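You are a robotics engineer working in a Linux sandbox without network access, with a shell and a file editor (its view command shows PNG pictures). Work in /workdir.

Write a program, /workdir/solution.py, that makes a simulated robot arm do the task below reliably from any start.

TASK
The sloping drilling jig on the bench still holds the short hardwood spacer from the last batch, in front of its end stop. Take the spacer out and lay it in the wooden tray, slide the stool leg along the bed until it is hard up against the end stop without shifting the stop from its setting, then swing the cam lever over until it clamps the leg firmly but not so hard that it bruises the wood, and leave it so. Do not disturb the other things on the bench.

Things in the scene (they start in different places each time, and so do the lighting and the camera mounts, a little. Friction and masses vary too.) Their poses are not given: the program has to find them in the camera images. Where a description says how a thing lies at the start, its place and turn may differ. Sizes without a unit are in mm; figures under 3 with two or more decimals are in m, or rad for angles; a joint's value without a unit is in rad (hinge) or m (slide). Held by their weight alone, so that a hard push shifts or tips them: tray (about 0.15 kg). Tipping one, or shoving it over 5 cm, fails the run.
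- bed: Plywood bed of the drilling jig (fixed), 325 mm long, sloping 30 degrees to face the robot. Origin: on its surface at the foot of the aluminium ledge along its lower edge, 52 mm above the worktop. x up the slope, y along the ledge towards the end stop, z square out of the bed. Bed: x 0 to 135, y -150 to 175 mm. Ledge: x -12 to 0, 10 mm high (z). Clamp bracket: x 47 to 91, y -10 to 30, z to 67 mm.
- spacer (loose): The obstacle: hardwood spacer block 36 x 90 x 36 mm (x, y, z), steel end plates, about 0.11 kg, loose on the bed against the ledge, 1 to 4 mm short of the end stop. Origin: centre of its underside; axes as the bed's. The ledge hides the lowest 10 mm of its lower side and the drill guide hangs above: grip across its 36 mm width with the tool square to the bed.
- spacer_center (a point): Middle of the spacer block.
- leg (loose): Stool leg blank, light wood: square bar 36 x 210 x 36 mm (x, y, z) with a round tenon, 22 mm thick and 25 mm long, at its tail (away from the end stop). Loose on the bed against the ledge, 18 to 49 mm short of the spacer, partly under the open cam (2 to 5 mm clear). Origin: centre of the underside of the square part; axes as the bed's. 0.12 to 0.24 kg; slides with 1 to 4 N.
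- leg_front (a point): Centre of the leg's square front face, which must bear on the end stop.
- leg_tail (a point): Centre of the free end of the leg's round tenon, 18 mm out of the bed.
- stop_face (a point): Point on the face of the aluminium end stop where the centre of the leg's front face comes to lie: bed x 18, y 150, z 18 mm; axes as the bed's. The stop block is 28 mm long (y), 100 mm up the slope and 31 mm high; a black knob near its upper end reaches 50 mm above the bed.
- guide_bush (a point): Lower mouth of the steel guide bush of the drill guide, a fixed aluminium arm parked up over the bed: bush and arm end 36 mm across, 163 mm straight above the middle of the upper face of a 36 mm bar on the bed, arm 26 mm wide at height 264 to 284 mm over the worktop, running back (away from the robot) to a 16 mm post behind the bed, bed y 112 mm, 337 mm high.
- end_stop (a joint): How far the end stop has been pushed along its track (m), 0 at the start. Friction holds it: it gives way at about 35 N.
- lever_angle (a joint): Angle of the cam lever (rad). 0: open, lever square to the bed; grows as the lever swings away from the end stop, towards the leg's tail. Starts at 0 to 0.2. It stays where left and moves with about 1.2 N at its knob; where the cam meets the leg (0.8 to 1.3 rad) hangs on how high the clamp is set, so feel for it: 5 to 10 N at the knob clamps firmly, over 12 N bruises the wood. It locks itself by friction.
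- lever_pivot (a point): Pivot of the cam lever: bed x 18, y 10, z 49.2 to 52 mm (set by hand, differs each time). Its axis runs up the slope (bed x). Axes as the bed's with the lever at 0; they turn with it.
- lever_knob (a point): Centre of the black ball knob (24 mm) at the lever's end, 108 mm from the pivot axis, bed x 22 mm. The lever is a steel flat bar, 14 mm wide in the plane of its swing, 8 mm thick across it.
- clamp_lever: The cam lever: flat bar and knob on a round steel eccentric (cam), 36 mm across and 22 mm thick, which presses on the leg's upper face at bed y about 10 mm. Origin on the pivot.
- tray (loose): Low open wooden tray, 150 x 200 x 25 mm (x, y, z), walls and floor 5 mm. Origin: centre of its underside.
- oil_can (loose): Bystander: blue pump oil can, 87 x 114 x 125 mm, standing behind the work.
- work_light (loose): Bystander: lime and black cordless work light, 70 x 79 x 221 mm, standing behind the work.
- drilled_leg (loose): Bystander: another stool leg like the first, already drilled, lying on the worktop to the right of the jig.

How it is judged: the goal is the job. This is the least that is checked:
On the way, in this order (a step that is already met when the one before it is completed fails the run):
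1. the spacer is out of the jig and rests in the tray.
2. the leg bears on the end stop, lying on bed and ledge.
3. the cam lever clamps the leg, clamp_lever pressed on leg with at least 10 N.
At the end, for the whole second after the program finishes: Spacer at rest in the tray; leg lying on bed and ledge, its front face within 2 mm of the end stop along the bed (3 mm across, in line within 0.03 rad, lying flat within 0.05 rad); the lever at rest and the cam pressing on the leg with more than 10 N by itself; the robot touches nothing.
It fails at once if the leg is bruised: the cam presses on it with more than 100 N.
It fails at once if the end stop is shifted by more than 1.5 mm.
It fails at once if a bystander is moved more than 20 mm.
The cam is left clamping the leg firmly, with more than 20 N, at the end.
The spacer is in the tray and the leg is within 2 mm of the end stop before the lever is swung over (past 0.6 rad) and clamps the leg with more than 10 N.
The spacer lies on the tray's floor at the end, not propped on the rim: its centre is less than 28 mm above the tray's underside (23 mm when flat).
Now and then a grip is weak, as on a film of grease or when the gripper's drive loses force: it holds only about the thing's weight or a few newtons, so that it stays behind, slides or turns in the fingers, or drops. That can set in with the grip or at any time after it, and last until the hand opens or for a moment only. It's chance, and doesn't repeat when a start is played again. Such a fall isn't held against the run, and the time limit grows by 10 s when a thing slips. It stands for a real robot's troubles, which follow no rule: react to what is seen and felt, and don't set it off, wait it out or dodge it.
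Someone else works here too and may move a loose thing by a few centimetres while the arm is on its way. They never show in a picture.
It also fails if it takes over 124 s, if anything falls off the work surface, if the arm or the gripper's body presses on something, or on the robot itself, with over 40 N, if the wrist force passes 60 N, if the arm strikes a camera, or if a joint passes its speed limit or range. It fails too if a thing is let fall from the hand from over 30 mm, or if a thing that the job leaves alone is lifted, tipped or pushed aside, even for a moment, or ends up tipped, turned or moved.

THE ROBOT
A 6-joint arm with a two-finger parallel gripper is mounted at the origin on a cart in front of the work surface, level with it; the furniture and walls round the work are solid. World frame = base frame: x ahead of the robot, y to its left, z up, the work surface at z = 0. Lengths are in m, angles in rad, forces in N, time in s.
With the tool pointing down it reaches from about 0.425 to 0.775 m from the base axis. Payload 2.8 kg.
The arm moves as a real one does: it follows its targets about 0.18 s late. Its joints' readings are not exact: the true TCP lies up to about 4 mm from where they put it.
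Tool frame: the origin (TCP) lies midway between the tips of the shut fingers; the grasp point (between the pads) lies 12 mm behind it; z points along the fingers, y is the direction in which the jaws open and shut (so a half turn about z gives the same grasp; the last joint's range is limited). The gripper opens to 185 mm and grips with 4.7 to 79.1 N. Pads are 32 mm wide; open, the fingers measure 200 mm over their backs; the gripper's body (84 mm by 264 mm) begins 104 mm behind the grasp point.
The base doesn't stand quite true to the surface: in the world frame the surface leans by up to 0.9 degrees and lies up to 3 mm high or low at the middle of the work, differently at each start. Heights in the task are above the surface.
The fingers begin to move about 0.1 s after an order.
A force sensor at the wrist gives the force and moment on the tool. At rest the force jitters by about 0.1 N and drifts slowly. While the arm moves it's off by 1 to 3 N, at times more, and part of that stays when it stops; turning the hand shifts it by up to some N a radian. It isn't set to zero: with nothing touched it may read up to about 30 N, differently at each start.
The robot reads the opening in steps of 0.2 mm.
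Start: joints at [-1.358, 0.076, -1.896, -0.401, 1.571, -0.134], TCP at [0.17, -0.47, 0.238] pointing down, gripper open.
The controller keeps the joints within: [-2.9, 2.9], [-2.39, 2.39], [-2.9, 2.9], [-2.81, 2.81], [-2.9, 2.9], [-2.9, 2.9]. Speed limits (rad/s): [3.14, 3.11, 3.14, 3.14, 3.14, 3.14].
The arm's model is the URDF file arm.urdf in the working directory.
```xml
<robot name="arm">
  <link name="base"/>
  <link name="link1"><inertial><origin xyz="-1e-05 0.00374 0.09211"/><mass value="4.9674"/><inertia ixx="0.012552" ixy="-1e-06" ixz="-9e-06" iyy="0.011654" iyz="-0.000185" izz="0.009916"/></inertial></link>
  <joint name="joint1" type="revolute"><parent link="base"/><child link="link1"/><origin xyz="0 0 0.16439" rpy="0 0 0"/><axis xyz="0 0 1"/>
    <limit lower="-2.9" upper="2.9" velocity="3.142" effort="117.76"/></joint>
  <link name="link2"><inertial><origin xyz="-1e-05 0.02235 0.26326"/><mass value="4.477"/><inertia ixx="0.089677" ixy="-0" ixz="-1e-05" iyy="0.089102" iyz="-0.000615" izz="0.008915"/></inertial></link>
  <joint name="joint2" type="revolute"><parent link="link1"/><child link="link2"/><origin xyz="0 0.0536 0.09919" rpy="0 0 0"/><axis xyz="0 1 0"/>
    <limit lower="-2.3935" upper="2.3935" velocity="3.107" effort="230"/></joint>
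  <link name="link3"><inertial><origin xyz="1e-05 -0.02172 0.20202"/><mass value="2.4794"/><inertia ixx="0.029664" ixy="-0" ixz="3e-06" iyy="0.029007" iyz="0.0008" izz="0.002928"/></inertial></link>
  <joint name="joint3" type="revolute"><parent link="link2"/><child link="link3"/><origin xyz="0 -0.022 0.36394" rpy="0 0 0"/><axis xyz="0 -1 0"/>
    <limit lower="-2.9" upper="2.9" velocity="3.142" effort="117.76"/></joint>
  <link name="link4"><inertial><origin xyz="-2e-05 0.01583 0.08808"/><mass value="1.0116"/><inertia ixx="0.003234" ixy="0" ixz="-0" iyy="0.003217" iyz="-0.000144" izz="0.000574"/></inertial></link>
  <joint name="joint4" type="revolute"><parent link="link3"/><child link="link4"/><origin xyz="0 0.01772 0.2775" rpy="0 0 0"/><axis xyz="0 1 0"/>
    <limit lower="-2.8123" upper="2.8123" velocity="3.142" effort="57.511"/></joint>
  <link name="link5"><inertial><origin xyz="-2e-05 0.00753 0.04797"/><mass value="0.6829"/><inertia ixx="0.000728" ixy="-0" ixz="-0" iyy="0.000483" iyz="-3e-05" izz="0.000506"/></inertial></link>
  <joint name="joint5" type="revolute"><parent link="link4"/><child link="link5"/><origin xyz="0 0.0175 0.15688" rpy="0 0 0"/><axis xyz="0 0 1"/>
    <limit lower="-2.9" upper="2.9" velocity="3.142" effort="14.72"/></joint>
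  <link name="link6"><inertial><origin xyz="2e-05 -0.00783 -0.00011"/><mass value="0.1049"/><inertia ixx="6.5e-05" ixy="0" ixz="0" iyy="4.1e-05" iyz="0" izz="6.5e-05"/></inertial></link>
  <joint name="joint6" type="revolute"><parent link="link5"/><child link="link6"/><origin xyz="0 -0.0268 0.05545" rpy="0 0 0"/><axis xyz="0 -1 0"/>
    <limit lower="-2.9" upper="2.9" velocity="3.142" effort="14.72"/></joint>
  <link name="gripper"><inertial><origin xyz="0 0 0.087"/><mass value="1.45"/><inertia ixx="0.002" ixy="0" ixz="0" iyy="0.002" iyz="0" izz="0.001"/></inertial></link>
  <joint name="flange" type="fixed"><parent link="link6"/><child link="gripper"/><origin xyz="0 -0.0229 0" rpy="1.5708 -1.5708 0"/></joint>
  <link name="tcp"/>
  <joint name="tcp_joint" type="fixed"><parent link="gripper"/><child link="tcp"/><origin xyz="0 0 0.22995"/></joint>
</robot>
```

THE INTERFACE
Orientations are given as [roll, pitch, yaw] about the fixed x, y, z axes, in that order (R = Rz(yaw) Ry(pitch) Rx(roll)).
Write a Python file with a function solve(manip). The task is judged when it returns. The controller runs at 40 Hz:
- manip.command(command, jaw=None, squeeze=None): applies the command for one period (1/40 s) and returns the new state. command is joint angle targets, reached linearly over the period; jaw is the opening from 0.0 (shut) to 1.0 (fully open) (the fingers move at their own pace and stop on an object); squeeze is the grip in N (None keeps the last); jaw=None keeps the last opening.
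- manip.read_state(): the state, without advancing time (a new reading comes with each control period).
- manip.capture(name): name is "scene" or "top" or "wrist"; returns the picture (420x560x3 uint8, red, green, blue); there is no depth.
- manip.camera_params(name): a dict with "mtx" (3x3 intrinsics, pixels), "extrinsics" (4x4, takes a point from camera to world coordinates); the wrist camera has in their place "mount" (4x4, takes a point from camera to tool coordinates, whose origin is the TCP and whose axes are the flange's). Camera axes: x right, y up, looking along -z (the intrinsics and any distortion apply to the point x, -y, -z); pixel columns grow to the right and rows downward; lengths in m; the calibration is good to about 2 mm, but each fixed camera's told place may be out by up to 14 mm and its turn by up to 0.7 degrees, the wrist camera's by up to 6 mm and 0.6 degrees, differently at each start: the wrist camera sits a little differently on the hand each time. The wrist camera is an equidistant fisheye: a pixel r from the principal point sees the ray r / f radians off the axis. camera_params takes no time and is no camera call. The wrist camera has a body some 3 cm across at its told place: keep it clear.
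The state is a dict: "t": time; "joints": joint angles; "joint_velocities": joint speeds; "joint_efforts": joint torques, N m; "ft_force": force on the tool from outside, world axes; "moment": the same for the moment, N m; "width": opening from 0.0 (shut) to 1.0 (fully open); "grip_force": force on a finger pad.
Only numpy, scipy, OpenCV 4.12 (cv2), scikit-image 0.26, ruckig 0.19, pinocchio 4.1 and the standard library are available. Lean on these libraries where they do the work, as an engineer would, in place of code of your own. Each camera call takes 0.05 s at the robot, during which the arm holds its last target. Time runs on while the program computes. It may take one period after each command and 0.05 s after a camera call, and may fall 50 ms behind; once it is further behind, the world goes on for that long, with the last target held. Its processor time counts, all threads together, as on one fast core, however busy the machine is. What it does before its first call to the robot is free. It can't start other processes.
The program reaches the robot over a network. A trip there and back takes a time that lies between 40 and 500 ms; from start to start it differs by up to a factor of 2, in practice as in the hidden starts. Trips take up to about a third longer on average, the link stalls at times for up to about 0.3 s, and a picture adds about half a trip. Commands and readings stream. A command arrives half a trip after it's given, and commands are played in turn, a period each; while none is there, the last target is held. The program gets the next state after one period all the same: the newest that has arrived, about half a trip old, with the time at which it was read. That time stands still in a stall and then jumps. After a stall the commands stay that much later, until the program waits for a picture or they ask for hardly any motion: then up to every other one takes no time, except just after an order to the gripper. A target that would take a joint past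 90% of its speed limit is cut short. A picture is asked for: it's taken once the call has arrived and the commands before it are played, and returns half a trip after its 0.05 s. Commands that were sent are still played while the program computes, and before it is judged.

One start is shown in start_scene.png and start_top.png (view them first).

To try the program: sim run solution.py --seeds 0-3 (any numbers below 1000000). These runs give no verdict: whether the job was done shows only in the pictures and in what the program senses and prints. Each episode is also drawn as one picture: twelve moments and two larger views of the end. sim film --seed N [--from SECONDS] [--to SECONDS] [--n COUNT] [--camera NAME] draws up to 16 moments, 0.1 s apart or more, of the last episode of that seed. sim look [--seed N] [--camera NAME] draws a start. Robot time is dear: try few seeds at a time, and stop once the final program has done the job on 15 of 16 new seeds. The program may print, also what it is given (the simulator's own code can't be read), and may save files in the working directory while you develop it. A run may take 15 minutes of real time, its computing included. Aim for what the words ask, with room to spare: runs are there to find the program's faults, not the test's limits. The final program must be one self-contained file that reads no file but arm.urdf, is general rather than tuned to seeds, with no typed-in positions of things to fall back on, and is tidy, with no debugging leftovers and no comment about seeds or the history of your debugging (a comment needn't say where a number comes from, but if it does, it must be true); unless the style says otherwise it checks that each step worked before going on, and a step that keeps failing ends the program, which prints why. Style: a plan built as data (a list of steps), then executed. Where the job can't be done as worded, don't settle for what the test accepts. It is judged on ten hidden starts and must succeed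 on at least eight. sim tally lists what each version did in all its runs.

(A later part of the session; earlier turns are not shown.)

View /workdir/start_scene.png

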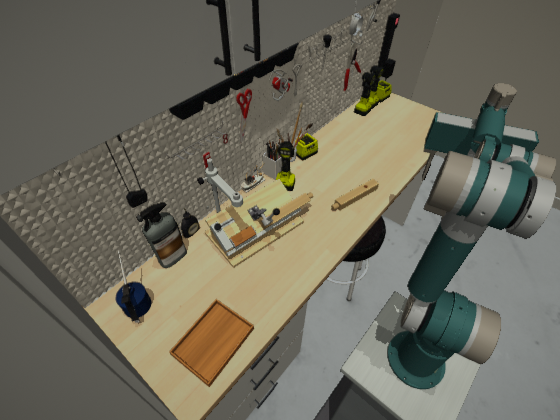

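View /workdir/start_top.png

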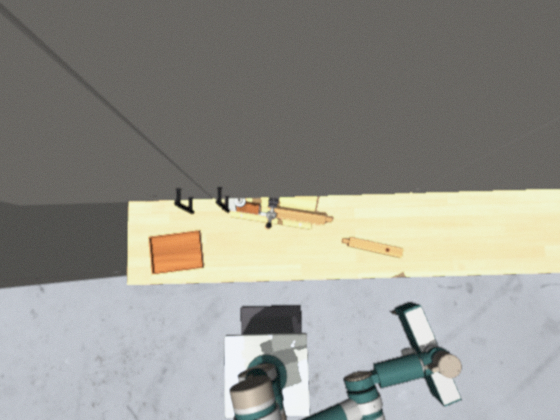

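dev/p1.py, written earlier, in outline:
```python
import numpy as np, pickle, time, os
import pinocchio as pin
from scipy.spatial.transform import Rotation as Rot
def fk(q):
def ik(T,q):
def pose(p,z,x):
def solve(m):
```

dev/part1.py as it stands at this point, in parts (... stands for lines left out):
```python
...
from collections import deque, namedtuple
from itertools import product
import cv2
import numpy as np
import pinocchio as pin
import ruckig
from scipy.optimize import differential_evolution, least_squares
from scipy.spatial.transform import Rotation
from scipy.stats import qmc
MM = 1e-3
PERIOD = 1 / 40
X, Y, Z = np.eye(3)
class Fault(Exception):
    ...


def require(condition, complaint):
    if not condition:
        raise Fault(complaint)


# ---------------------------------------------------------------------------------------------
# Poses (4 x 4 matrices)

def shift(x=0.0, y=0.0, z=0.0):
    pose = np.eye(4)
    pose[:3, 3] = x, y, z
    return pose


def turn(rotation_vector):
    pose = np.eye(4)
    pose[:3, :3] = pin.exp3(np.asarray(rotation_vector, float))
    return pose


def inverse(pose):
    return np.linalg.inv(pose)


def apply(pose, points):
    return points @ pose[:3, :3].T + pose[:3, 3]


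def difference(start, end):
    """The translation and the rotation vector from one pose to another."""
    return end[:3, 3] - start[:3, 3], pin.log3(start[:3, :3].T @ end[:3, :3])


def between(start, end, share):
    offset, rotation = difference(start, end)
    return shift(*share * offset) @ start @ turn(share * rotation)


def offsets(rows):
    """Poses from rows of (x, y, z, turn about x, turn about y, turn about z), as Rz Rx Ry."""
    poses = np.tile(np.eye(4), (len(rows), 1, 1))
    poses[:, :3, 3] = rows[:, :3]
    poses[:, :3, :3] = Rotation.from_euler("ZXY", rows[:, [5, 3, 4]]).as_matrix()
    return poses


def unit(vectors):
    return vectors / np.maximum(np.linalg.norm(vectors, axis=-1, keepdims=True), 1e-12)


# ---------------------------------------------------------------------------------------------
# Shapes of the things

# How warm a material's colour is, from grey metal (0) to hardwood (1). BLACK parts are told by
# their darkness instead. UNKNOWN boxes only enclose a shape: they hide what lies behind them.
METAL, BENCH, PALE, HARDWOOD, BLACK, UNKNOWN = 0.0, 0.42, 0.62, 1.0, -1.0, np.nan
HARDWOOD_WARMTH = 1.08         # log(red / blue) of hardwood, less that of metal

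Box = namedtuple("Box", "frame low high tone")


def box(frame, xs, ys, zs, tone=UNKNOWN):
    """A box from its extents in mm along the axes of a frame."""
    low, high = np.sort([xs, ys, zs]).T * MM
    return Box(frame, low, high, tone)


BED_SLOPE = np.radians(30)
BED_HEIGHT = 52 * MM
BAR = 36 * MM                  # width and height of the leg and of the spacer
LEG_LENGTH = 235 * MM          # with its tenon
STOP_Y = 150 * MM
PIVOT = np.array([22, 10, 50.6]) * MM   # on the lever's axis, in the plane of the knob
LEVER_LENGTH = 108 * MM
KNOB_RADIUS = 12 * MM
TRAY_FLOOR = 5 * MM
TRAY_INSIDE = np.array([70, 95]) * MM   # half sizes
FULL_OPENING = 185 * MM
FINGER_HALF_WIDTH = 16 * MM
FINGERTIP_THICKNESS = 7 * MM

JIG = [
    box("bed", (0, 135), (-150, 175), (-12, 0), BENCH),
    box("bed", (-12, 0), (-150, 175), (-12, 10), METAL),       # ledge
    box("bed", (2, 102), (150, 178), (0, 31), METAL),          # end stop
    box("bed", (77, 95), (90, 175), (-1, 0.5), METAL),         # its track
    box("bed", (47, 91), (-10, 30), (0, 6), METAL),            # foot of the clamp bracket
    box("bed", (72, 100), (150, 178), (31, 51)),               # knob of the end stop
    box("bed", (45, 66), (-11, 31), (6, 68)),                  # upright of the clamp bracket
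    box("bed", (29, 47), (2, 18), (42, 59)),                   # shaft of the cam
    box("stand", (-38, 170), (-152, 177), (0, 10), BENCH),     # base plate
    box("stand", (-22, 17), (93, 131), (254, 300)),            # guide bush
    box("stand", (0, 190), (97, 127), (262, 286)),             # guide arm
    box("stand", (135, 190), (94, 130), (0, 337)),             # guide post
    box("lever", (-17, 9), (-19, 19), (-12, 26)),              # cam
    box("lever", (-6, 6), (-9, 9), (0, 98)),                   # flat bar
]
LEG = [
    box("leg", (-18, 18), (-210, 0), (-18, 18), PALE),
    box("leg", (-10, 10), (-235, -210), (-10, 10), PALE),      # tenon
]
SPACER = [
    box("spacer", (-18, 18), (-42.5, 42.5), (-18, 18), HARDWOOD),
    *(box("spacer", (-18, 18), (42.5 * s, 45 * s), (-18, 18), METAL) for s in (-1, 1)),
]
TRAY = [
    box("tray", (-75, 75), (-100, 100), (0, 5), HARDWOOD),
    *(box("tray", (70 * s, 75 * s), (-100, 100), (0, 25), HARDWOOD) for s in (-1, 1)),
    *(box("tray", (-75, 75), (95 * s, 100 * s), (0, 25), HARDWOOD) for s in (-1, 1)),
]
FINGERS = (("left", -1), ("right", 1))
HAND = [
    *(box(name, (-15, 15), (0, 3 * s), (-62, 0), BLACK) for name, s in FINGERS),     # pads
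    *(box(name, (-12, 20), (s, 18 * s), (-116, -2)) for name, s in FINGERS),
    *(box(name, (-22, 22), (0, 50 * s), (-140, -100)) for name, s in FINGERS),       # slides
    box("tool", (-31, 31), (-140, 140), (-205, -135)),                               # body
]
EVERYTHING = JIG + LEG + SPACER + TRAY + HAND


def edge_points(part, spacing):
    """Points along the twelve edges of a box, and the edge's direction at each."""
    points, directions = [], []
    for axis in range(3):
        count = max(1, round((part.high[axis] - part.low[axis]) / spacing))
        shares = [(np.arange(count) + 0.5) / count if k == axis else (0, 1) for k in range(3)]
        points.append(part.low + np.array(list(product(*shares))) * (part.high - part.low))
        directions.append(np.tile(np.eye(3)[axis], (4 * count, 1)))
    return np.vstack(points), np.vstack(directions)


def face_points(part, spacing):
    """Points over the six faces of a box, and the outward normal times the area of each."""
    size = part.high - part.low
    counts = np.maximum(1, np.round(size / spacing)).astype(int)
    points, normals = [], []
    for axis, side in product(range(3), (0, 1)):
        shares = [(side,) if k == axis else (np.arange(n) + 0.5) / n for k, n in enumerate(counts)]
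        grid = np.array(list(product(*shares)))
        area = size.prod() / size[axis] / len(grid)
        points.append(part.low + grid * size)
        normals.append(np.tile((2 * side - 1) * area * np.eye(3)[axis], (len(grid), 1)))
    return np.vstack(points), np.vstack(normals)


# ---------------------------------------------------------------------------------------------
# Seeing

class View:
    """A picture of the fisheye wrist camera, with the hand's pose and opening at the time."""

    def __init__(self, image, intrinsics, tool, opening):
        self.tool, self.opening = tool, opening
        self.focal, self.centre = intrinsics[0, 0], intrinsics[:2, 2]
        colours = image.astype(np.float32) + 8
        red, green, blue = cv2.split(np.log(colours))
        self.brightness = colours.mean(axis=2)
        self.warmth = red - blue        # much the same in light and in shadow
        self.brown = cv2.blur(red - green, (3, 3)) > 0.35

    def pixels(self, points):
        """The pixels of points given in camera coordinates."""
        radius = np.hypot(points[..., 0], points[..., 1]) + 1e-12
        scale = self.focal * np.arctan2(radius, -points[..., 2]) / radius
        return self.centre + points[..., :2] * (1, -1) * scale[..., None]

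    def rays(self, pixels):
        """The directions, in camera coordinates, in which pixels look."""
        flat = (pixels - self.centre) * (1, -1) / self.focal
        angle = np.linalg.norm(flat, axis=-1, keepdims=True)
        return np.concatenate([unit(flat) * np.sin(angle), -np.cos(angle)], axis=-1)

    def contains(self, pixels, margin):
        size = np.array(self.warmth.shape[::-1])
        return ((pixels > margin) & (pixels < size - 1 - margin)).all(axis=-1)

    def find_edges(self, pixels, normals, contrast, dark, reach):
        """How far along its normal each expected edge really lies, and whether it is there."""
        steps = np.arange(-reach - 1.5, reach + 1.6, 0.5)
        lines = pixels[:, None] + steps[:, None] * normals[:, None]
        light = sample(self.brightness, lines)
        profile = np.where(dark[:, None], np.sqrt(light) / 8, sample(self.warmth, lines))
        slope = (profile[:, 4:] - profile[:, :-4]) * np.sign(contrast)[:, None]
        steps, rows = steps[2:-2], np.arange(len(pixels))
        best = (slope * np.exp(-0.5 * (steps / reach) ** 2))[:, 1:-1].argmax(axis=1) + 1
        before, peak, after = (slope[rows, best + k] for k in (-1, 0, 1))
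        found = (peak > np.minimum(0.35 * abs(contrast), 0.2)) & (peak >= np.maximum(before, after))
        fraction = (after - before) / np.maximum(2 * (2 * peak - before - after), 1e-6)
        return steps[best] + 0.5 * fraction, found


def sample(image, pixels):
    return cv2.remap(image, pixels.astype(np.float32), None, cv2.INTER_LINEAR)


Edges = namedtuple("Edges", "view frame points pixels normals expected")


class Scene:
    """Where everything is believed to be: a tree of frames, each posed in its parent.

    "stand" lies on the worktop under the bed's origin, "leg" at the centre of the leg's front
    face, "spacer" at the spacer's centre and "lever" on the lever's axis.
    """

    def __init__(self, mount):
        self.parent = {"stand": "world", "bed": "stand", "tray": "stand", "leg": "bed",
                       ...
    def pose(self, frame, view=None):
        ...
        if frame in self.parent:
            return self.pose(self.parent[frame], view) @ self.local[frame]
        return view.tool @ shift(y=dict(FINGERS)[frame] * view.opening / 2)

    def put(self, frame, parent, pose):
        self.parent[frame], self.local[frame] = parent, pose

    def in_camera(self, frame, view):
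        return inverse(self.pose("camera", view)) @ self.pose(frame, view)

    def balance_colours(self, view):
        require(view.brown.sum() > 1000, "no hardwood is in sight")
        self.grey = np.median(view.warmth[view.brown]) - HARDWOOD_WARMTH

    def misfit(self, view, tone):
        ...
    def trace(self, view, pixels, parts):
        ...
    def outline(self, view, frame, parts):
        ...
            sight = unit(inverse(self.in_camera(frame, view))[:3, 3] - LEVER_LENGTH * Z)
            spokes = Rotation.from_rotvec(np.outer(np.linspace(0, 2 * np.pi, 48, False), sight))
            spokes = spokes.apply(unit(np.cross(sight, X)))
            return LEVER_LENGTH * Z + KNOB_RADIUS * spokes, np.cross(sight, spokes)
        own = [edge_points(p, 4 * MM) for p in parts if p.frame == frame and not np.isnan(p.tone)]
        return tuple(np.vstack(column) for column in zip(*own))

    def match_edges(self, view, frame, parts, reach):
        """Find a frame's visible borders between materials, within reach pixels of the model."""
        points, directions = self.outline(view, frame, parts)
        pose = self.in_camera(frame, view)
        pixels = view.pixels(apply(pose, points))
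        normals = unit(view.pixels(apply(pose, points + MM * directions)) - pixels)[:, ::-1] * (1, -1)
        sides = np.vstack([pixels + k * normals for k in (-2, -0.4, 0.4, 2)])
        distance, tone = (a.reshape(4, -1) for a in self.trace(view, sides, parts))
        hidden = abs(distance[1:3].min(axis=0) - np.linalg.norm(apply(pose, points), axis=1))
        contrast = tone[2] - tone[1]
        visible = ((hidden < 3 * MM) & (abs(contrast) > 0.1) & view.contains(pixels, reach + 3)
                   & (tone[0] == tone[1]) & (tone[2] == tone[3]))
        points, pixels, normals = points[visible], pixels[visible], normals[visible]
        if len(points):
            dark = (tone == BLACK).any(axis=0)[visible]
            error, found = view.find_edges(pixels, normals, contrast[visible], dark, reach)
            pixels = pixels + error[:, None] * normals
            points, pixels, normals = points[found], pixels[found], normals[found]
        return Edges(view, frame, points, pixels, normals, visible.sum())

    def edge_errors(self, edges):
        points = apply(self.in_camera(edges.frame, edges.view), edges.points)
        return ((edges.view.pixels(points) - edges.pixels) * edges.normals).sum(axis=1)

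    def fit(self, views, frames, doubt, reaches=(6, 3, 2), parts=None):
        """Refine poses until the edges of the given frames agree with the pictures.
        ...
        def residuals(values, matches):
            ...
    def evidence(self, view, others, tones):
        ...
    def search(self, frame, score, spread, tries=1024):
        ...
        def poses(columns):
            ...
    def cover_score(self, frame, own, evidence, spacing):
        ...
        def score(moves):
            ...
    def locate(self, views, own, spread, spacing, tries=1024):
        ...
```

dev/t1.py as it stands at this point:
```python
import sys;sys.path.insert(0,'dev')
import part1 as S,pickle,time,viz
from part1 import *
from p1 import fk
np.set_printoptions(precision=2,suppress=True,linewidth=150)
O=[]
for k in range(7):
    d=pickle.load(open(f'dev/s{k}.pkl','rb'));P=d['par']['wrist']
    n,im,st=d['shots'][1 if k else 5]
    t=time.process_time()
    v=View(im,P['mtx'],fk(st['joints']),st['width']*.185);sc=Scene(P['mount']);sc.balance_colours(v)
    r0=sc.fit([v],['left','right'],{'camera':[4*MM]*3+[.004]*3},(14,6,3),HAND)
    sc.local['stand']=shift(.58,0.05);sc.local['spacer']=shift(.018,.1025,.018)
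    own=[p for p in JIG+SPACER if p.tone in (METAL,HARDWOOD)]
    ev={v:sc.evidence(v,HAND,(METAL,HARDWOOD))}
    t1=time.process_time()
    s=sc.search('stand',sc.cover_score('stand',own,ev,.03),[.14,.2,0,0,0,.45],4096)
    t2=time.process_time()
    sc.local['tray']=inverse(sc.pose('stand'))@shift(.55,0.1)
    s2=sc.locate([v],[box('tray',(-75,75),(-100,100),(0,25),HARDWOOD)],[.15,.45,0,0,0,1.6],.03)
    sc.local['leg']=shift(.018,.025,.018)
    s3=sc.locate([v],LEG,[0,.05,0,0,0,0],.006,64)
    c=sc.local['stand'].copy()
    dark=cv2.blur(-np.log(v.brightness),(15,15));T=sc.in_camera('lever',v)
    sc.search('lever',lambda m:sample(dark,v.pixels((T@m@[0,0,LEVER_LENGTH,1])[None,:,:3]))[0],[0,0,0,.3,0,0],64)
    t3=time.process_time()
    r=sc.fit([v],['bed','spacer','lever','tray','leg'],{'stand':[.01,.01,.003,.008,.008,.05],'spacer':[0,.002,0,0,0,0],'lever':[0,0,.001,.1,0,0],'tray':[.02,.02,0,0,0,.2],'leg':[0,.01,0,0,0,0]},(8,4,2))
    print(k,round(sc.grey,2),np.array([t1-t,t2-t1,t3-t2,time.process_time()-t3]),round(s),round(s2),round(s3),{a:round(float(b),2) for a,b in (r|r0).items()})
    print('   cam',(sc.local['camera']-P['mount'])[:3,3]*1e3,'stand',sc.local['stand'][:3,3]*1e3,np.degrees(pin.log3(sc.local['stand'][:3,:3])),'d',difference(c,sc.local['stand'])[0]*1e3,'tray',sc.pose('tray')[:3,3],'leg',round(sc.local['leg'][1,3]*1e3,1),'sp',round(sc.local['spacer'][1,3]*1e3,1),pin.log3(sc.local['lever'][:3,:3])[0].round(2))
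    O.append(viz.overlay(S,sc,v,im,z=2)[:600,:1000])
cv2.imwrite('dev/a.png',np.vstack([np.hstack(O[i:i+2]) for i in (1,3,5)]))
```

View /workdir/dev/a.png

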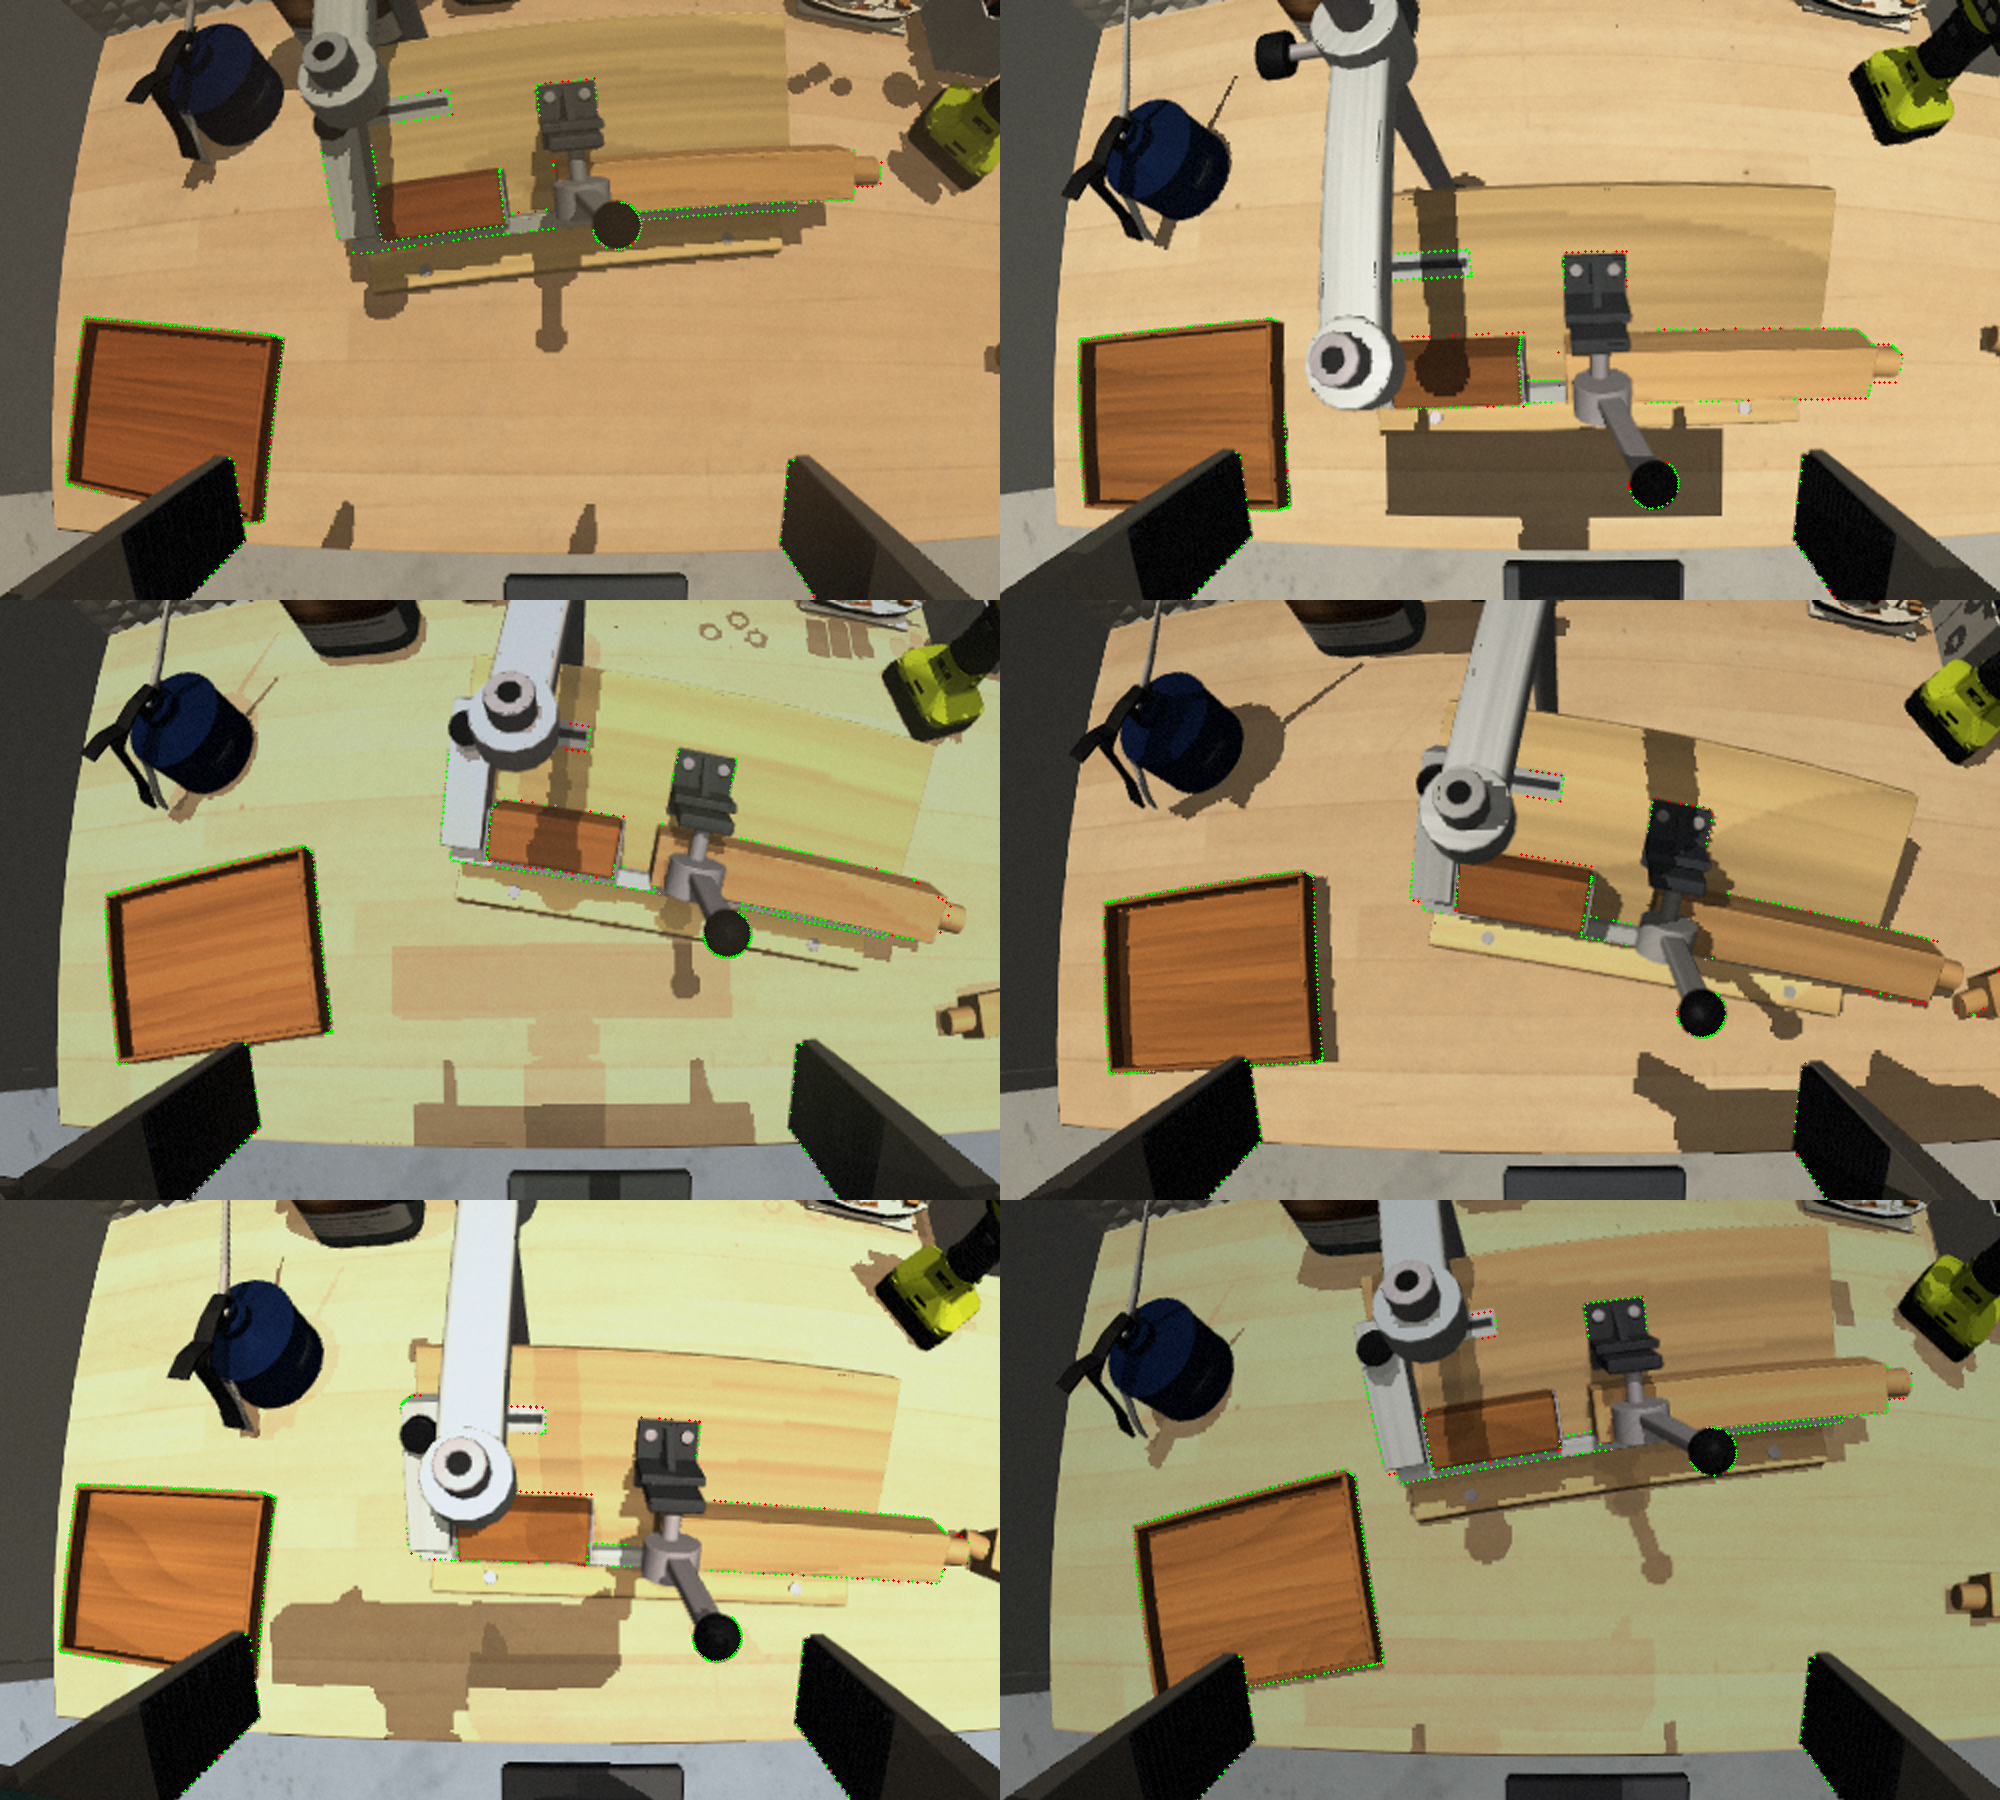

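```bash
cd /workdir; python - <<'E'
s=open('dev/part1.py').read()
a=s.index('    def match_edges');b=s.index('    def edge_errors')
s=s[:a]+'''    def borders(self, view, frame, parts):
        """The outline points that should show as a border between two materials.

        Returns them with their pixels, their normals in the picture and the tones either side.
        """
        points, directions = self.outline(view, frame, parts)
        pose = self.in_camera(frame, view)
        pixels = view.pixels(apply(pose, points))
        tangents = unit(view.pixels(apply(pose, points + MM * directions)) - pixels)
        normals = tangents[:, ::-1] * (1, -1)
        sides = np.vstack([pixels + k * normals for k in (-2, -0.4, 0.4, 2)])
        distance, tone = (a.reshape(4, -1) for a in self.trace(view, sides, parts))
        hidden = abs(distance[1:3].min(axis=0) - np.linalg.norm(apply(pose, points), axis=1))
        shows = ((hidden < 3 * MM) & (abs(tone[2] - tone[1]) > 0.1) & view.contains(pixels, 10)
                 & (tone[0] == tone[1]) & (tone[2] == tone[3]))
        return points[shows], pixels[shows], normals[shows], tone[1:3, shows]

    def match_edges(self, view, frame, parts, reach):
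        """Find a frame's borders in the picture, within reach pixels of the model."""
        points, pixels, normals, tones = self.borders(view, frame, parts)
        if not len(points):
            return Edges(view, frame, points, pixels, normals, 0)
        error, found = view.find_edges(pixels, normals, tones, reach)
        pixels = pixels + error[:, None] * normals
        return Edges(view, frame, points[found], pixels[found], normals[found], len(points))

'''+s[b:]
s=s.replace('''normals, contrast, dark, reach):
        """How far along its normal each expected edge really lies, and whether it is there."""
''','''normals, tones, reach):
        """How far along its normal each expected edge really lies, and whether it is there."""
        contrast, dark = tones[1] - tones[0], (tones == BLACK).any(axis=0)
''')
s+='''
    def calibrate_camera(self, view):
        """Correct the camera's mount so that the finger pads are seen where they are."""
        pads = self.fit([view], PADS, {"camera": MOUNT_DOUBT}, (14, 6, 3), HAND)
        require(min(pads.values()) > 0.4, "the finger pads are not where the camera expects them")

    def find_jig(self, view):
        """Search the arm's reach for the jig's pattern of metal and hardwood."""
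        self.put("stand", "world", shift(np.mean(REACH)))
        self.put("spacer", "bed", SPACER_SEAT)
        own = [part for part in JIG + SPACER if part.tone in (METAL, HARDWOOD)]
        evidence = {view: self.evidence(view, HAND, (METAL, HARDWOOD))}
        for spacing, spread, tries in ((30 * MM, (np.ptp(REACH) / 2, 0.2, 0, 0, 0, 0.45), 8192),
                                       (8 * MM, (0.02, 0.02, 0, 0, 0, 0.1), 128)):
            self.search("stand", self.cover_score("stand", own, evidence, spacing), spread, tries)
        self.find_lever(view)
        self.put("leg", "bed", shift(BAR / 2, PIVOT[1], BAR / 2))
        seen = self.fit([view], ("bed", "spacer", "lever"),
                        {"stand": (0.01, 0.01, 0.003, 0.008, 0.008, 0.05),
                         "spacer": (0, 0.002, 0, 0, 0, 0), "lever": LEVER_DOUBT}, (8, 4, 2))
        require(seen["bed"] > 0.45, "the jig is not in sight")

    def find_lever(self, view):
        """Turn the model's lever to where the picture is darkest round its knob."""
        self.put("lever", "bed", shift(*PIVOT) @ turn(0.75 * X))
        pose = self.in_camera("lever", view)
        darkness = -np.log(view.brightness)
        darkness = cv2.blur(darkness, (17, 17)) - 0.5 * cv2.blur(darkness, (45, 45))

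        def score(moves):
            knobs = (pose @ moves @ shift(z=LEVER_LENGTH))[None, :, :3, 3]
            return sample(darkness, view.pixels(knobs))[0]

        self.search("lever", score, (0, 0, 0, 0.85, 0, 0), 128)

    def find_tray(self, view, spread):
        block = [box("tray", (-75, 75), (-100, 100), (0, 25), HARDWOOD)]
        self.locate([view], block, spread, 30 * MM)
        seen = self.fit([view], ("tray",), {"tray": (0.02, 0.02, 0.002, 0, 0, 0.2)}, (16, 8, 3, 2))
        require(seen["tray"] > 0.5, "the tray is not in sight")

    def find_leg(self, view):
        """Slide the model's leg along the ledge until the outline of its tail fits."""
        self.put("leg", "bed", shift(BAR / 2, PIVOT[1], BAR / 2))
        points, _, normals, tones = self.borders(view, "leg", LEG)
        tail = points[:, 1] < 60 * MM - LEG_LENGTH
        require(tail.any(), "the leg's tail is out of sight")
        inwards = 1.5 * (normals * np.sign(tones[1] - tones[0])[:, None])[tail]
        self.local["leg"][1, 3] = STOP_Y - 0.09
        pose = self.in_camera("leg", view)

        def score(moves):
            pixels = view.pixels(np.array([apply(pose @ move, points[tail]) for move in moves]))
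            step = sample(view.warmth, pixels + inwards) - sample(view.warmth, pixels - inwards)
            return np.clip(step, -0.1, 0.1).sum(axis=1)

        self.search("leg", score, (0, 0.095, 0, 0, 0, 0), 256)
        self.fit([view], ("leg",), {"leg": (0.001, 0.005, 0, 0, 0, 0.01)}, (4, 2))

    def find_oil_can(self, view):
        blue = (view.warmth - self.grey < -0.6).astype(np.uint8)
        count, _, stats, centres = cv2.connectedComponentsWithStats(cv2.medianBlur(blue, 5))
        if count > 1:
            camera = self.pose("camera", view)
            ray = camera[:3, :3] @ view.rays(centres[1 + stats[1:, cv2.CC_STAT_AREA].argmax()])
            x, y, _ = camera[:3, 3] + ray * (40 * MM - camera[2, 3]) / ray[2]
            self.put("oil can", "world", shift(x, y))

    def lever_angle(self):
        return pin.log3(self.local["lever"][:3, :3])[0]

    def relative(self, frame, other, view=None):
        return inverse(self.pose(other, view)) @ self.pose(frame, view)

    def distance(self, points):
        """The least distance from world points to anything but the spacer.

        The worktop ends at a wall on the left, so all that is left of the tray counts as solid.
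        """
        leftmost = apply(self.pose("tray"), corners(TRAY[0]))[:, 1].max()
        nearest = leftmost + 20 * MM - points[:, 1].max()
        for frame in {part.frame for part in OBSTACLES} & self.parent.keys():
            local = apply(inverse(self.pose(frame)), points).T.astype(np.float32)
            for part in (p for p in OBSTACLES if p.frame == frame):
                beyond = np.maximum(part.low[:, None] - local, local - part.high[:, None])
                nearest = min(nearest, beyond.max(axis=0).min())
        return nearest
'''
s=s.replace('''    def in_camera(self, frame, view):
        return inverse(self.pose("camera", view)) @ self.pose(frame, view)
''','''    def relative(self, frame, other, view=None):
        return inverse(self.pose(other, view)) @ self.pose(frame, view)

    def in_camera(self, frame, view):
        return self.relative(frame, "camera", view)
''').replace('''    def relative(self, frame, other, view=None):
        return inverse(self.pose(other, view)) @ self.pose(frame, view)

    def distance''','    def distance')
s=s.replace('''EVERYTHING = JIG + LEG + SPACER + TRAY + HAND
''','''EVERYTHING = JIG + LEG + SPACER + TRAY + HAND
OBSTACLES = JIG + LEG + TRAY + [
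    box("lever", (-12, 12), (-12, 12), (96, 120)),             # knob
    box("oil can", (-70, 70), (-70, 70), (0, 125)),
    box("stand", (-1000, 1000), (-1000, 1000), (-100, 0)),     # worktop
]


def corners(part):
    return np.array(list(product(*zip(part.low, part.high))))
''')
s=s.replace('FINGERS = (("left", -1), ("right", 1))\n','PADS = ("left", "right")\nFINGERS = tuple(zip(PADS, (-1, 1)))\n')
s=s.replace('FULL_OPENING =','SPACER_SEAT = shift(BAR / 2, STOP_Y - 47.5 * MM, BAR / 2)\nREACH = (0.425, 0.775)\nFULL_OPENING =')
s=s.replace('''

class Scene:''','''
# How far a pose may be out: three lengths and three angles.
MOUNT_DOUBT = (0.004, 0.004, 0.004, 0.005, 0.005, 0.005)
STAND_DOUBT = (0.003, 0.003, 0.003, 0.004, 0.004, 0.005)
LEVER_DOUBT = (0, 0, 0.001, 0.1, 0, 0)


class Scene:''')
s=s.replace('box("spacer", (-18, 18), (-42.5, 42.5), (-18, 18), HARDWOOD)','box("spacer", (-17.5, 17.5), (-42.5, 42.5), (-17.5, 17.5), HARDWOOD)').replace('box("spacer", (-18, 18), (42.5 * s, 45 * s), (-18, 18), METAL)','box("spacer", (-17.5, 17.5), (42.5 * s, 45 * s), (-17.5, 17.5), METAL)')
s+='''

# ---------------------------------------------------------------------------------------------
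# Moving and feeling

def profile(distance, speed, acceleration):
    """Positions, one per period, of a smooth move from rest at 0 to rest at distance."""
    request, trajectory = ruckig.InputParameter(1), ruckig.Trajectory(1)
    request.current_position, request.target_position = [0.0], [distance]
    request.max_velocity, request.max_acceleration = [speed], [acceleration]
    request.max_jerk = [8 * acceleration]
    ruckig.Ruckig(1).calculate(request, trajectory)
    times = np.arange(PERIOD, trajectory.duration + PERIOD, PERIOD)
    return [trajectory.at_time(min(t, trajectory.duration))[0][0] for t in times]


class Arm:
    """Moves the tool along paths while watching the wrist force and the grip."""

    KNOCK = 15.0                # a change of force that stops a free move
    JOINT_RANGE = np.array([2.8, 2.3, 2.7, 2.6, 2.8, 2.8])
    JOINT_STEP = 2.2 * PERIOD

    def __init__(self, manip):
        self.model = pin.buildModelFromUrdf("arm.urdf")
        self.data = self.model.createData()
        self.tcp = self.model.getFrameId("tcp")
        self.manip = manip
        self.camera = manip.camera_params("wrist")
        self.state = manip.read_state()
        self.readings = deque([self.state], maxlen=8)
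        self.target = np.array(self.state["joints"])
        self.jaw, self.squeeze = FULL_OPENING, None
        self.carrying = False

    def forward(self, joints):
        pin.framesForwardKinematics(self.model, self.data, np.asarray(joints))
        return self.data.oMf[self.tcp].homogeneous

    def joints_for(self, pose, joints):
        """The joint angles near the given ones that put the tool at a pose, or None."""
        for _ in range(40):
            now = self.forward(joints)
            offset, rotation = difference(now, pose)
            error = np.r_[now[:3, :3].T @ offset, rotation]
            if abs(error).max() < 1e-6:
                return joints if (abs(joints) < self.JOINT_RANGE).all() else None
            jacobian = pin.computeFrameJacobian(self.model, self.data, joints, self.tcp)
            step = np.linalg.solve(jacobian.T @ jacobian + 1e-7 * np.eye(6), jacobian.T @ error)
            joints = joints + step * min(1, 0.3 / abs(step).max())
        return None

    def reaches(self, poses):
        joints = self.target
        return all((joints := self.joints_for(pose, joints)) is not None for pose in poses)

    @property
    def aim(self):
        """The pose last ordered."""
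        return self.forward(self.target)

    @property
    def pose(self):
        """The pose last measured."""
        return self.forward(self.state["joints"])

    @property
    def opening(self):
        return self.state["width"] * FULL_OPENING

    def force(self, count=8):
        return np.mean([state["ft_force"] for state in list(self.readings)[-count:]], axis=0)

    def tick(self):
        self.state = self.manip.command(self.target, self.jaw / FULL_OPENING, self.squeeze)
        if self.state["t"] > self.readings[-1]["t"]:
            self.readings.append(self.state)

    def step_to(self, pose):
        joints = self.joints_for(pose, self.target)
        require(joints is not None, "a pose is out of the arm's reach")
        count = 1 + int(abs(joints - self.target).max() / self.JOINT_STEP)
        for self.target in np.linspace(self.target, joints, count + 1)[1:]:
            self.tick()

    def hold(self, seconds):
        """Keep still until the robot's own clock has run on by so long."""
        until = self.state["t"] + seconds
        while self.state["t"] < until:
            self.tick()

    def settle(self):
        """Wait for the last order to be played and for the arm and fingers to come to rest."""
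        self.hold(0.55)
        for _ in range(60):
            recent = [np.r_[s["joints"], 0.1 * s["width"]] for s in list(self.readings)[-5:]]
            if np.ptp(recent, axis=0).max() < 5e-4:
                break
            self.tick()

    def move(self, *poses, speed=0.3):
        """Go through poses in straight lines. Stops with a Fault on a knock or a lost load."""
        calm = self.force()
        for end in poses:
            start = self.aim
            offset, rotation = difference(start, end)
            length = max(np.linalg.norm(offset), 0.25 * np.linalg.norm(rotation), 1e-6)
            for travel in profile(length, speed, 0.7):
                self.step_to(between(start, end, travel / length))
                if np.linalg.norm(self.force(2) - calm) > self.KNOCK:
                    self.step_to(self.forward(self.readings[0]["joints"]))
                    self.settle()
                    raise Fault("the hand ran into something")
            require(not self.carrying or self.holds_bar(), "the spacer slipped out of the fingers")

    def creep(self, path, places, load, limit):
        """Step the tool through path(place) until load(place) passes limit; returns that place."""
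        for place in places:
            self.step_to(path(place))
            if load(place) > limit:
                return place
        self.settle()
        return places[-1] if load(places[-1]) > limit else None

    def set_jaw(self, opening, squeeze):
        self.jaw, self.squeeze = opening, squeeze

    def holds_bar(self):
        return self.jaw < BAR and abs(self.opening - BAR) < 4 * MM

    def look(self):
        self.settle()
        image = self.manip.capture("wrist")
        self.tick()
        return View(image, np.array(self.camera["mtx"]), self.pose, self.opening)
'''
open('solution.py','w').write(s)
E
cat > dev/exp1_tail.py <<'E'

import pickle,os
class Rec:
    def __init__(s,m): s.m=m;s.d={'par':{'wrist':m.camera_params('wrist')},'shots':[],'log':[],'marks':[]}
    def command(s,q,jaw=None,squeeze=None):
        st=s.m.command(q,jaw,squeeze);s.d['log'].append((np.array(q),st));return st
    def read_state(s):return s.m.read_state()
    def camera_params(s,n):return s.m.camera_params(n)
    def capture(s,n):
        im=s.m.capture(n);s.d['shots'].append((n,im,s.m.read_state()));return im
    def mark(s,n):s.d['marks'].append((n,len(s.d['log'])));print(n,s.m.read_state()['t'])
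DOWN=turn(np.pi*X)
def job(m):
    np.set_printoptions(precision=2,suppress=True,linewidth=150)
    arm=Arm(m);sc=Scene(arm.camera['mount']);m.d['sc']=sc.local
    def rep(r=None):print('  stand',sc.local['stand'][:3,3]*1e3,np.degrees(pin.log3(sc.local['stand'][:3,:3])),'cam',(sc.local['camera']-arm.camera['mount'])[:3,3]*1e3,'sp',sc.local['spacer'][:3,3]*1e3,'leg',sc.local['leg'][:3,3]*1e3,round(sc.lever_angle(),3),r and {k:round(float(v),2) for k,v in r.items()})
    arm.move(shift(.36,-.3,.29)@turn(-.7*Z)@DOWN,shift(.42,.04,.31)@turn(-.28*Y)@DOWN,speed=.45)
    v0=arm.look();sc.balance_colours(v0);sc.calibrate_camera(v0);sc.put('tray','stand',shift(z=-1));sc.find_jig(v0)
    sc.put('tray','stand',np.eye(4));sc.find_tray(v0,(.25,.5,0,0,0,1.6));sc.find_leg(v0);sc.find_oil_can(v0);rep()
    def grasp():return sc.pose('spacer')@shift(MM,-5*MM,5*MM)@turn(-.61*X)@turn(-np.pi/2*Z)@DOWN
    def onbed(p,*d):return shift(*sc.pose('bed')[:3,:3]@np.array(d)*MM)@p
    arm.set_jaw(.058,12)
    hov=grasp()@shift(z=-.05)
    arm.move(onbed(hov@shift(z=-.06),-50,0,0),hov);v1=arm.look();m.mark('hover')
    rep(sc.fit([v0,v1],('bed','spacer','lever')+PADS,{'stand':STAND_DOUBT,'camera':MOUNT_DOUBT,'spacer':(0,.002,0,0,0,0),'lever':LEVER_DOUBT},(8,4,2)))
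    rep(sc.fit([v1],('bed','spacer','lever'),{'stand':STAND_DOUBT,'spacer':(0,.001,0,0,0,0)},(3,2)))
    g=grasp();arm.move(g,speed=.06);arm.look();m.mark('close');arm.set_jaw(0,12);arm.hold(.3);arm.settle();print(arm.opening,arm.state['grip_force'])
    inh=inverse(g)@sc.pose('spacer');inh[1,3]=0
    arm.carrying=True
    arm.move(onbed(g,0,-2,15),speed=.06);arm.set_jaw(0,35);o=onbed(g,-48,-2,18);arm.move(o,o@shift(z=-.06),speed=.15);arm.look();m.mark('out')
    tr=sc.pose('tray');
    if tr[0,0]<0:tr=tr@turn(np.pi*Z)
    pl=tr@shift(0,-.03,.023)@turn(np.pi/2*Z)@inverse(inh)
    arm.move(shift(z=.06)@pl);arm.look();arm.move(shift(z=.008)@pl,speed=.1);arm.set_jaw(0,12);arm.settle();m.mark('lower');f0=arm.force()
    print(arm.creep(lambda h:shift(z=h)@pl,np.arange(.008,-.006,-.004*PERIOD),lambda h:(arm.force(3)-f0)[2],3));arm.settle();m.mark('open')
    arm.carrying=False;arm.set_jaw(.058,12);arm.settle();arm.move(shift(z=.08)@pl@shift(z=-.02));arm.look()
    def over():return sc.pose('stand')@shift(-.105,.01,.25)@turn(-.26*Y)@DOWN
    arm.set_jaw(0,30);arm.move(shift(z=.2)@pl,over());v2=arm.look();sc.put('spacer','tray',shift(z=.023))
    rep(sc.fit([v2],('bed','lever'),{'stand':STAND_DOUBT,'lever':LEVER_DOUBT}));sc.find_leg(v2);rep()
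    bed=sc.pose('bed')
    def push(y,z=0):return bed@shift(.018,y-LEG_LENGTH-.016,.009+z)@turn(np.pi/2*Z)@DOWN
    y=sc.local['leg'][1,3]-.012
    arm.move(push(y,.06));arm.move(push(y),speed=.1);m.mark('push');arm.move(push(.143),speed=.05);arm.look();m.mark('creep');arm.move(push(.141));arm.settle();f0=arm.force()
    y=arm.creep(push,np.arange(.141,.156,.0015*PERIOD),lambda h:-(arm.force(3)-f0)@bed[:3,1],7);print(y);arm.hold(1.2);m.mark('back')
    arm.move(push(.14),push(.12,.07));arm.move(shift(0,-.12,0)@over(),over());v3=arm.look();sc.local['leg'][1,3]=.15
    rep(sc.fit([v3],('bed','lever'),{'stand':STAND_DOUBT,'lever':LEVER_DOUBT}));sc.find_leg(v3);rep()
    bed=sc.pose('bed');piv=sc.local['lever'][:3,3];R=over();m.d['bed']=bed
    def tan(a):return bed[:3,:3]@[0,-np.cos(a),-np.sin(a)]
    def sw(a):
        k=apply(bed@shift(*piv)@turn(a*X),LEVER_LENGTH*Z);t=tan(a);n=unit(t-(t@R[:3,0])*R[:3,0])
        T=R.copy();T[:3,3]=k-KNOB_RADIUS*n+FINGERTIP_THICKNESS*bed[:3,1];return T
    a=sc.lever_angle()-.1
    arm.move(shift(z=.035)@sw(a));arm.move(sw(a),speed=.1);arm.look();f0=arm.force();m.mark('swing')
    ld=lambda a:-(arm.force(4)-f0)@tan(a)
    print(arm.creep(sw,a+np.array(profile(.7-a,.35,2)),ld,6));arm.look();m.mark('feel')
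    a=arm.creep(sw,np.arange(.7,1.5,.03*PERIOD),ld,5.5);print(a);arm.hold(1.5);print(ld(a));arm.look();m.mark('off')
    arm.move(sw(a-.08),speed=.03);arm.settle();m.mark('free');arm.move(shift(z=.06)@arm.aim,over());v=arm.look();sc.find_lever(v);rep(sc.fit([v],('lever',),{'lever':LEVER_DOUBT}))
def solve(manip):
    m=Rec(manip)
    try:job(m)
    finally:pickle.dump(m.d,open('dev/e1.pkl','wb'))
E
cat solution.py dev/exp1_tail.py > dev/exp1.py
cat > dev/t2.py <<'E'
import sys;sys.path[:0]=['dev','.']
import pickle,time
from solution import *
from p1 import fk
np.set_printoptions(precision=2,suppress=True,linewidth=150)
DOWN=turn(np.pi*X)
class M:
    def camera_params(s,n):return P
    def read_state(s):return st
body=np.vstack([face_points(b,.008)[0] for b in [box('t',(-30,30),(-134,134),(-222,-133)),box('t',(60,100),(0,36),(-230,-190)),box('t',(-70,-30),(-20,20),(-200,-150)),box('t',(-45,45),(-45,45),(-370,-220)),box('t',(-22,22),(-80,80),(-133,-112))]])
for k in range(7):
    d=pickle.load(open(f'dev/s{k}.pkl','rb'));P=d['par']['wrist']
    n,im,st=d['shots'][1 if k else 5];t=time.process_time()
    v0=View(im,P['mtx'],fk(st['joints']),st['width']*.185);sc=Scene(P['mount']);sc.balance_colours(v0);sc.calibrate_camera(v0);sc.put('tray','stand',shift(z=-1));sc.find_jig(v0)
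    sc.put('tray','stand',np.eye(4));sc.find_tray(v0,(.25,.5,0,0,0,1.6));sc.find_leg(v0);sc.find_oil_can(v0)
    print(k,round(time.process_time()-t,2),sc.local['stand'][:3,3]*1e3,sc.pose('tray')[:3,3]*1e3,sc.local['leg'][:3,3]*1e3,sc.lever_angle().round(2),sc.pose('oil can')[:2,3])
    arm=Arm(M())
    def onbed(p,*d):return shift(*sc.pose('bed')[:3,:3]@np.array(d)*MM)@p
    g=sc.pose('spacer')@shift(MM,-5*MM,5*MM)@turn(-.61*X)@turn(-np.pi/2*Z)@DOWN;hov=g@shift(z=-.05);o=onbed(g,-48,-2,18)
    inh=inverse(g)@sc.pose('spacer');pl=sc.pose('tray')@shift(0,-.03,.023)@turn(np.pi/2*Z)@inverse(inh);bed=sc.pose('bed')
    over=sc.pose('stand')@shift(-.105,.01,.25)@turn(-.26*Y)@DOWN
    def push(y,z=0):return bed@shift(.018,y-LEG_LENGTH-.016,.009+z)@turn(np.pi/2*Z)@DOWN
    W=[v0.tool,onbed(hov@shift(z=-.06),-50,0,0),hov,g,onbed(g,0,-2,15),o,o@shift(z=-.06),shift(z=.06)@pl,pl,shift(z=.2)@pl,over,push(0,.06),push(0),push(.15),push(.12,.07),shift(0,-.12)@over,over,sc.pose('stand')@shift(-.06,.04,.2)@turn(-.26*Y)@DOWN]
    q=arm.target;cl=[];Q=[]
    for a,b in zip(W,W[1:]):
        ps=[between(a,b,u) for u in np.linspace(0,1,10)]
        cl.append(round(sc.distance(np.vstack([apply(p,body) for p in ps]))*1e3))
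        for p in ps:
            q1=arm.joints_for(p,q)
            if q1 is None:print('unreach',len(cl));continue
            q=q1;Q.append(q)
    print('  ',cl,np.min(Q,0),np.max(Q,0))
E
OMP_NUM_THREADS=1 python dev/t2.py
```

```text
0 0.42 [580.36   0.56   2.82] [521.76 327.21   3.9 ] [18.19 28.64 18.  ] 0.05 [0.76 0.43]
   [13, 13, 21, 19, 19, 19, 1, 1, 1, 1, 83, 85, 29, 29, 64, 78, 44] [-0.68 -0.23 -2.6  -2.23  0.79 -1.99] [ 0.61  1.04 -1.88 -0.76  1.8   2.54]
Traceback (most recent call last):
  File "/workdir/dev/t2.py", line 16, in <module>
    print(k,round(time.process_time()-t,2),sc.local['stand'][:3,3]*1e3,sc.pose('tray')[:3,3]*1e3,sc.local['leg'][:3,3]*1e3,sc.lever_angle().round(2),sc.pose('oil can')[:2,3])
                                                                                                                                                     ~~~~~~~^^^^^^^^^^^
  File "/workdir/solution.py", line 265, in pose
    return view.tool @ shift(y=dict(FINGERS)[frame] * view.opening / 2)
           ^^^^^^^^^
AttributeError: 'NoneType' object has no attribute 'tool'
```

```bash
cd /workdir; sed -i 's/self.grey < -0.6/self.grey < -0.3/' solution.py; OMP_NUM_THREADS=1 python dev/t2.py
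```

```text
0 0.36 [580.36   0.56   2.82] [521.76 327.21   3.9 ] [18.19 28.64 18.  ] 0.05 [ 0.26 -0.01]
   [13, 13, 21, 19, 19, 19, 1, 1, 1, 1, 68, 85, 29, 29, 57, 78, 44] [-0.68 -0.23 -2.6  -2.23  0.79 -1.99] [ 0.61  1.04 -1.88 -0.76  1.8   2.54]
1 0.3 [611.23  32.2   -1.13] [463.31 390.17  -3.16] [18.04 24.63 18.  ] 0.1 [0.2  0.07]
   [65, 44, 21, 19, 19, 19, 7, 7, 7, 7, 79, 85, 29, 29, 64, 90, 44] [-0.58 -0.31 -2.52 -2.07  0.8  -2.19] [ 0.75  1.04 -1.95 -0.58  1.89  2.16]
2 0.32 [483.88  25.13  -1.7 ] [456.83 383.26  -3.85] [18.36 34.21 18.  ] 0.21 [0.2  0.06]
unreach 11
unreach 11
unreach 11
unreach 14
unreach 14
unreach 14
unreach 14
unreach 14
unreach 14
unreach 15
unreach 15
unreach 15
unreach 15
unreach 15
   [43, 42, 19, 17, 17, 17, 21, 21, 21, 21, 83, 85, 28, 28, 59, 90, 44] [-0.77 -0.43 -2.7  -2.59  0.78 -2.29] [ 0.75  1.12 -2.19 -0.58  1.93  2.49]
3 0.32 [552.82 -37.19  -1.35] [503.64 352.82  -2.2 ] [17.92 34.51 18.  ] 0.07 [0.21 0.06]
   [70, 43, 20, 18, 18, 18, 33, 33, 33, 33, 85, 85, 29, 29, 61, 80, 44] [-0.78 -0.31 -2.56 -2.31  0.78 -2.12] [ 0.59  1.14 -2.09 -0.58  1.86  2.45]
4 0.33 [521.81 -15.38  -2.2 ] [493.57 358.75  -2.27] [18.03 19.87 18.  ] 0.14 [0.2  0.07]
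unreach 15
   [54, 44, 21, 19, 19, 19, 25, 25, 25, 25, 78, 85, 29, 29, 63, 80, 44] [-0.8  -0.31 -2.7  -2.47  0.78 -2.13] [ 0.65  1.13 -2.13 -0.58  1.86  2.56]
5 0.32 [500.94 -15.81  -1.53] [485.04 404.57  -0.15] [18.09 17.13 18.  ] 0.13 [0.21 0.06]
unreach 15
unreach 15
   [55, 37, 19, 17, 7, 7, 9, 9, 9, 9, 78, 85, 29, 29, 64, 86, 44] [-0.82 -0.35 -2.7  -2.46  0.79 -2.28] [ 0.74  1.05 -2.09 -0.58  1.93  2.43]
6 0.33 [594.49   3.28  -1.56] [480.76 310.55  -1.4 ] [18.14 36.61 18.  ] 0.2 [0.2  0.06]
   [51, 43, 20, 18, 18, 18, 31, 38, 38, 38, 83, 85, 29, 29, 59, 90, 44] [-0.63 -0.31 -2.59 -2.52  0.82 -2.29] [ 0.54  1.19 -1.92 -0.58  1.93  2.04]
```

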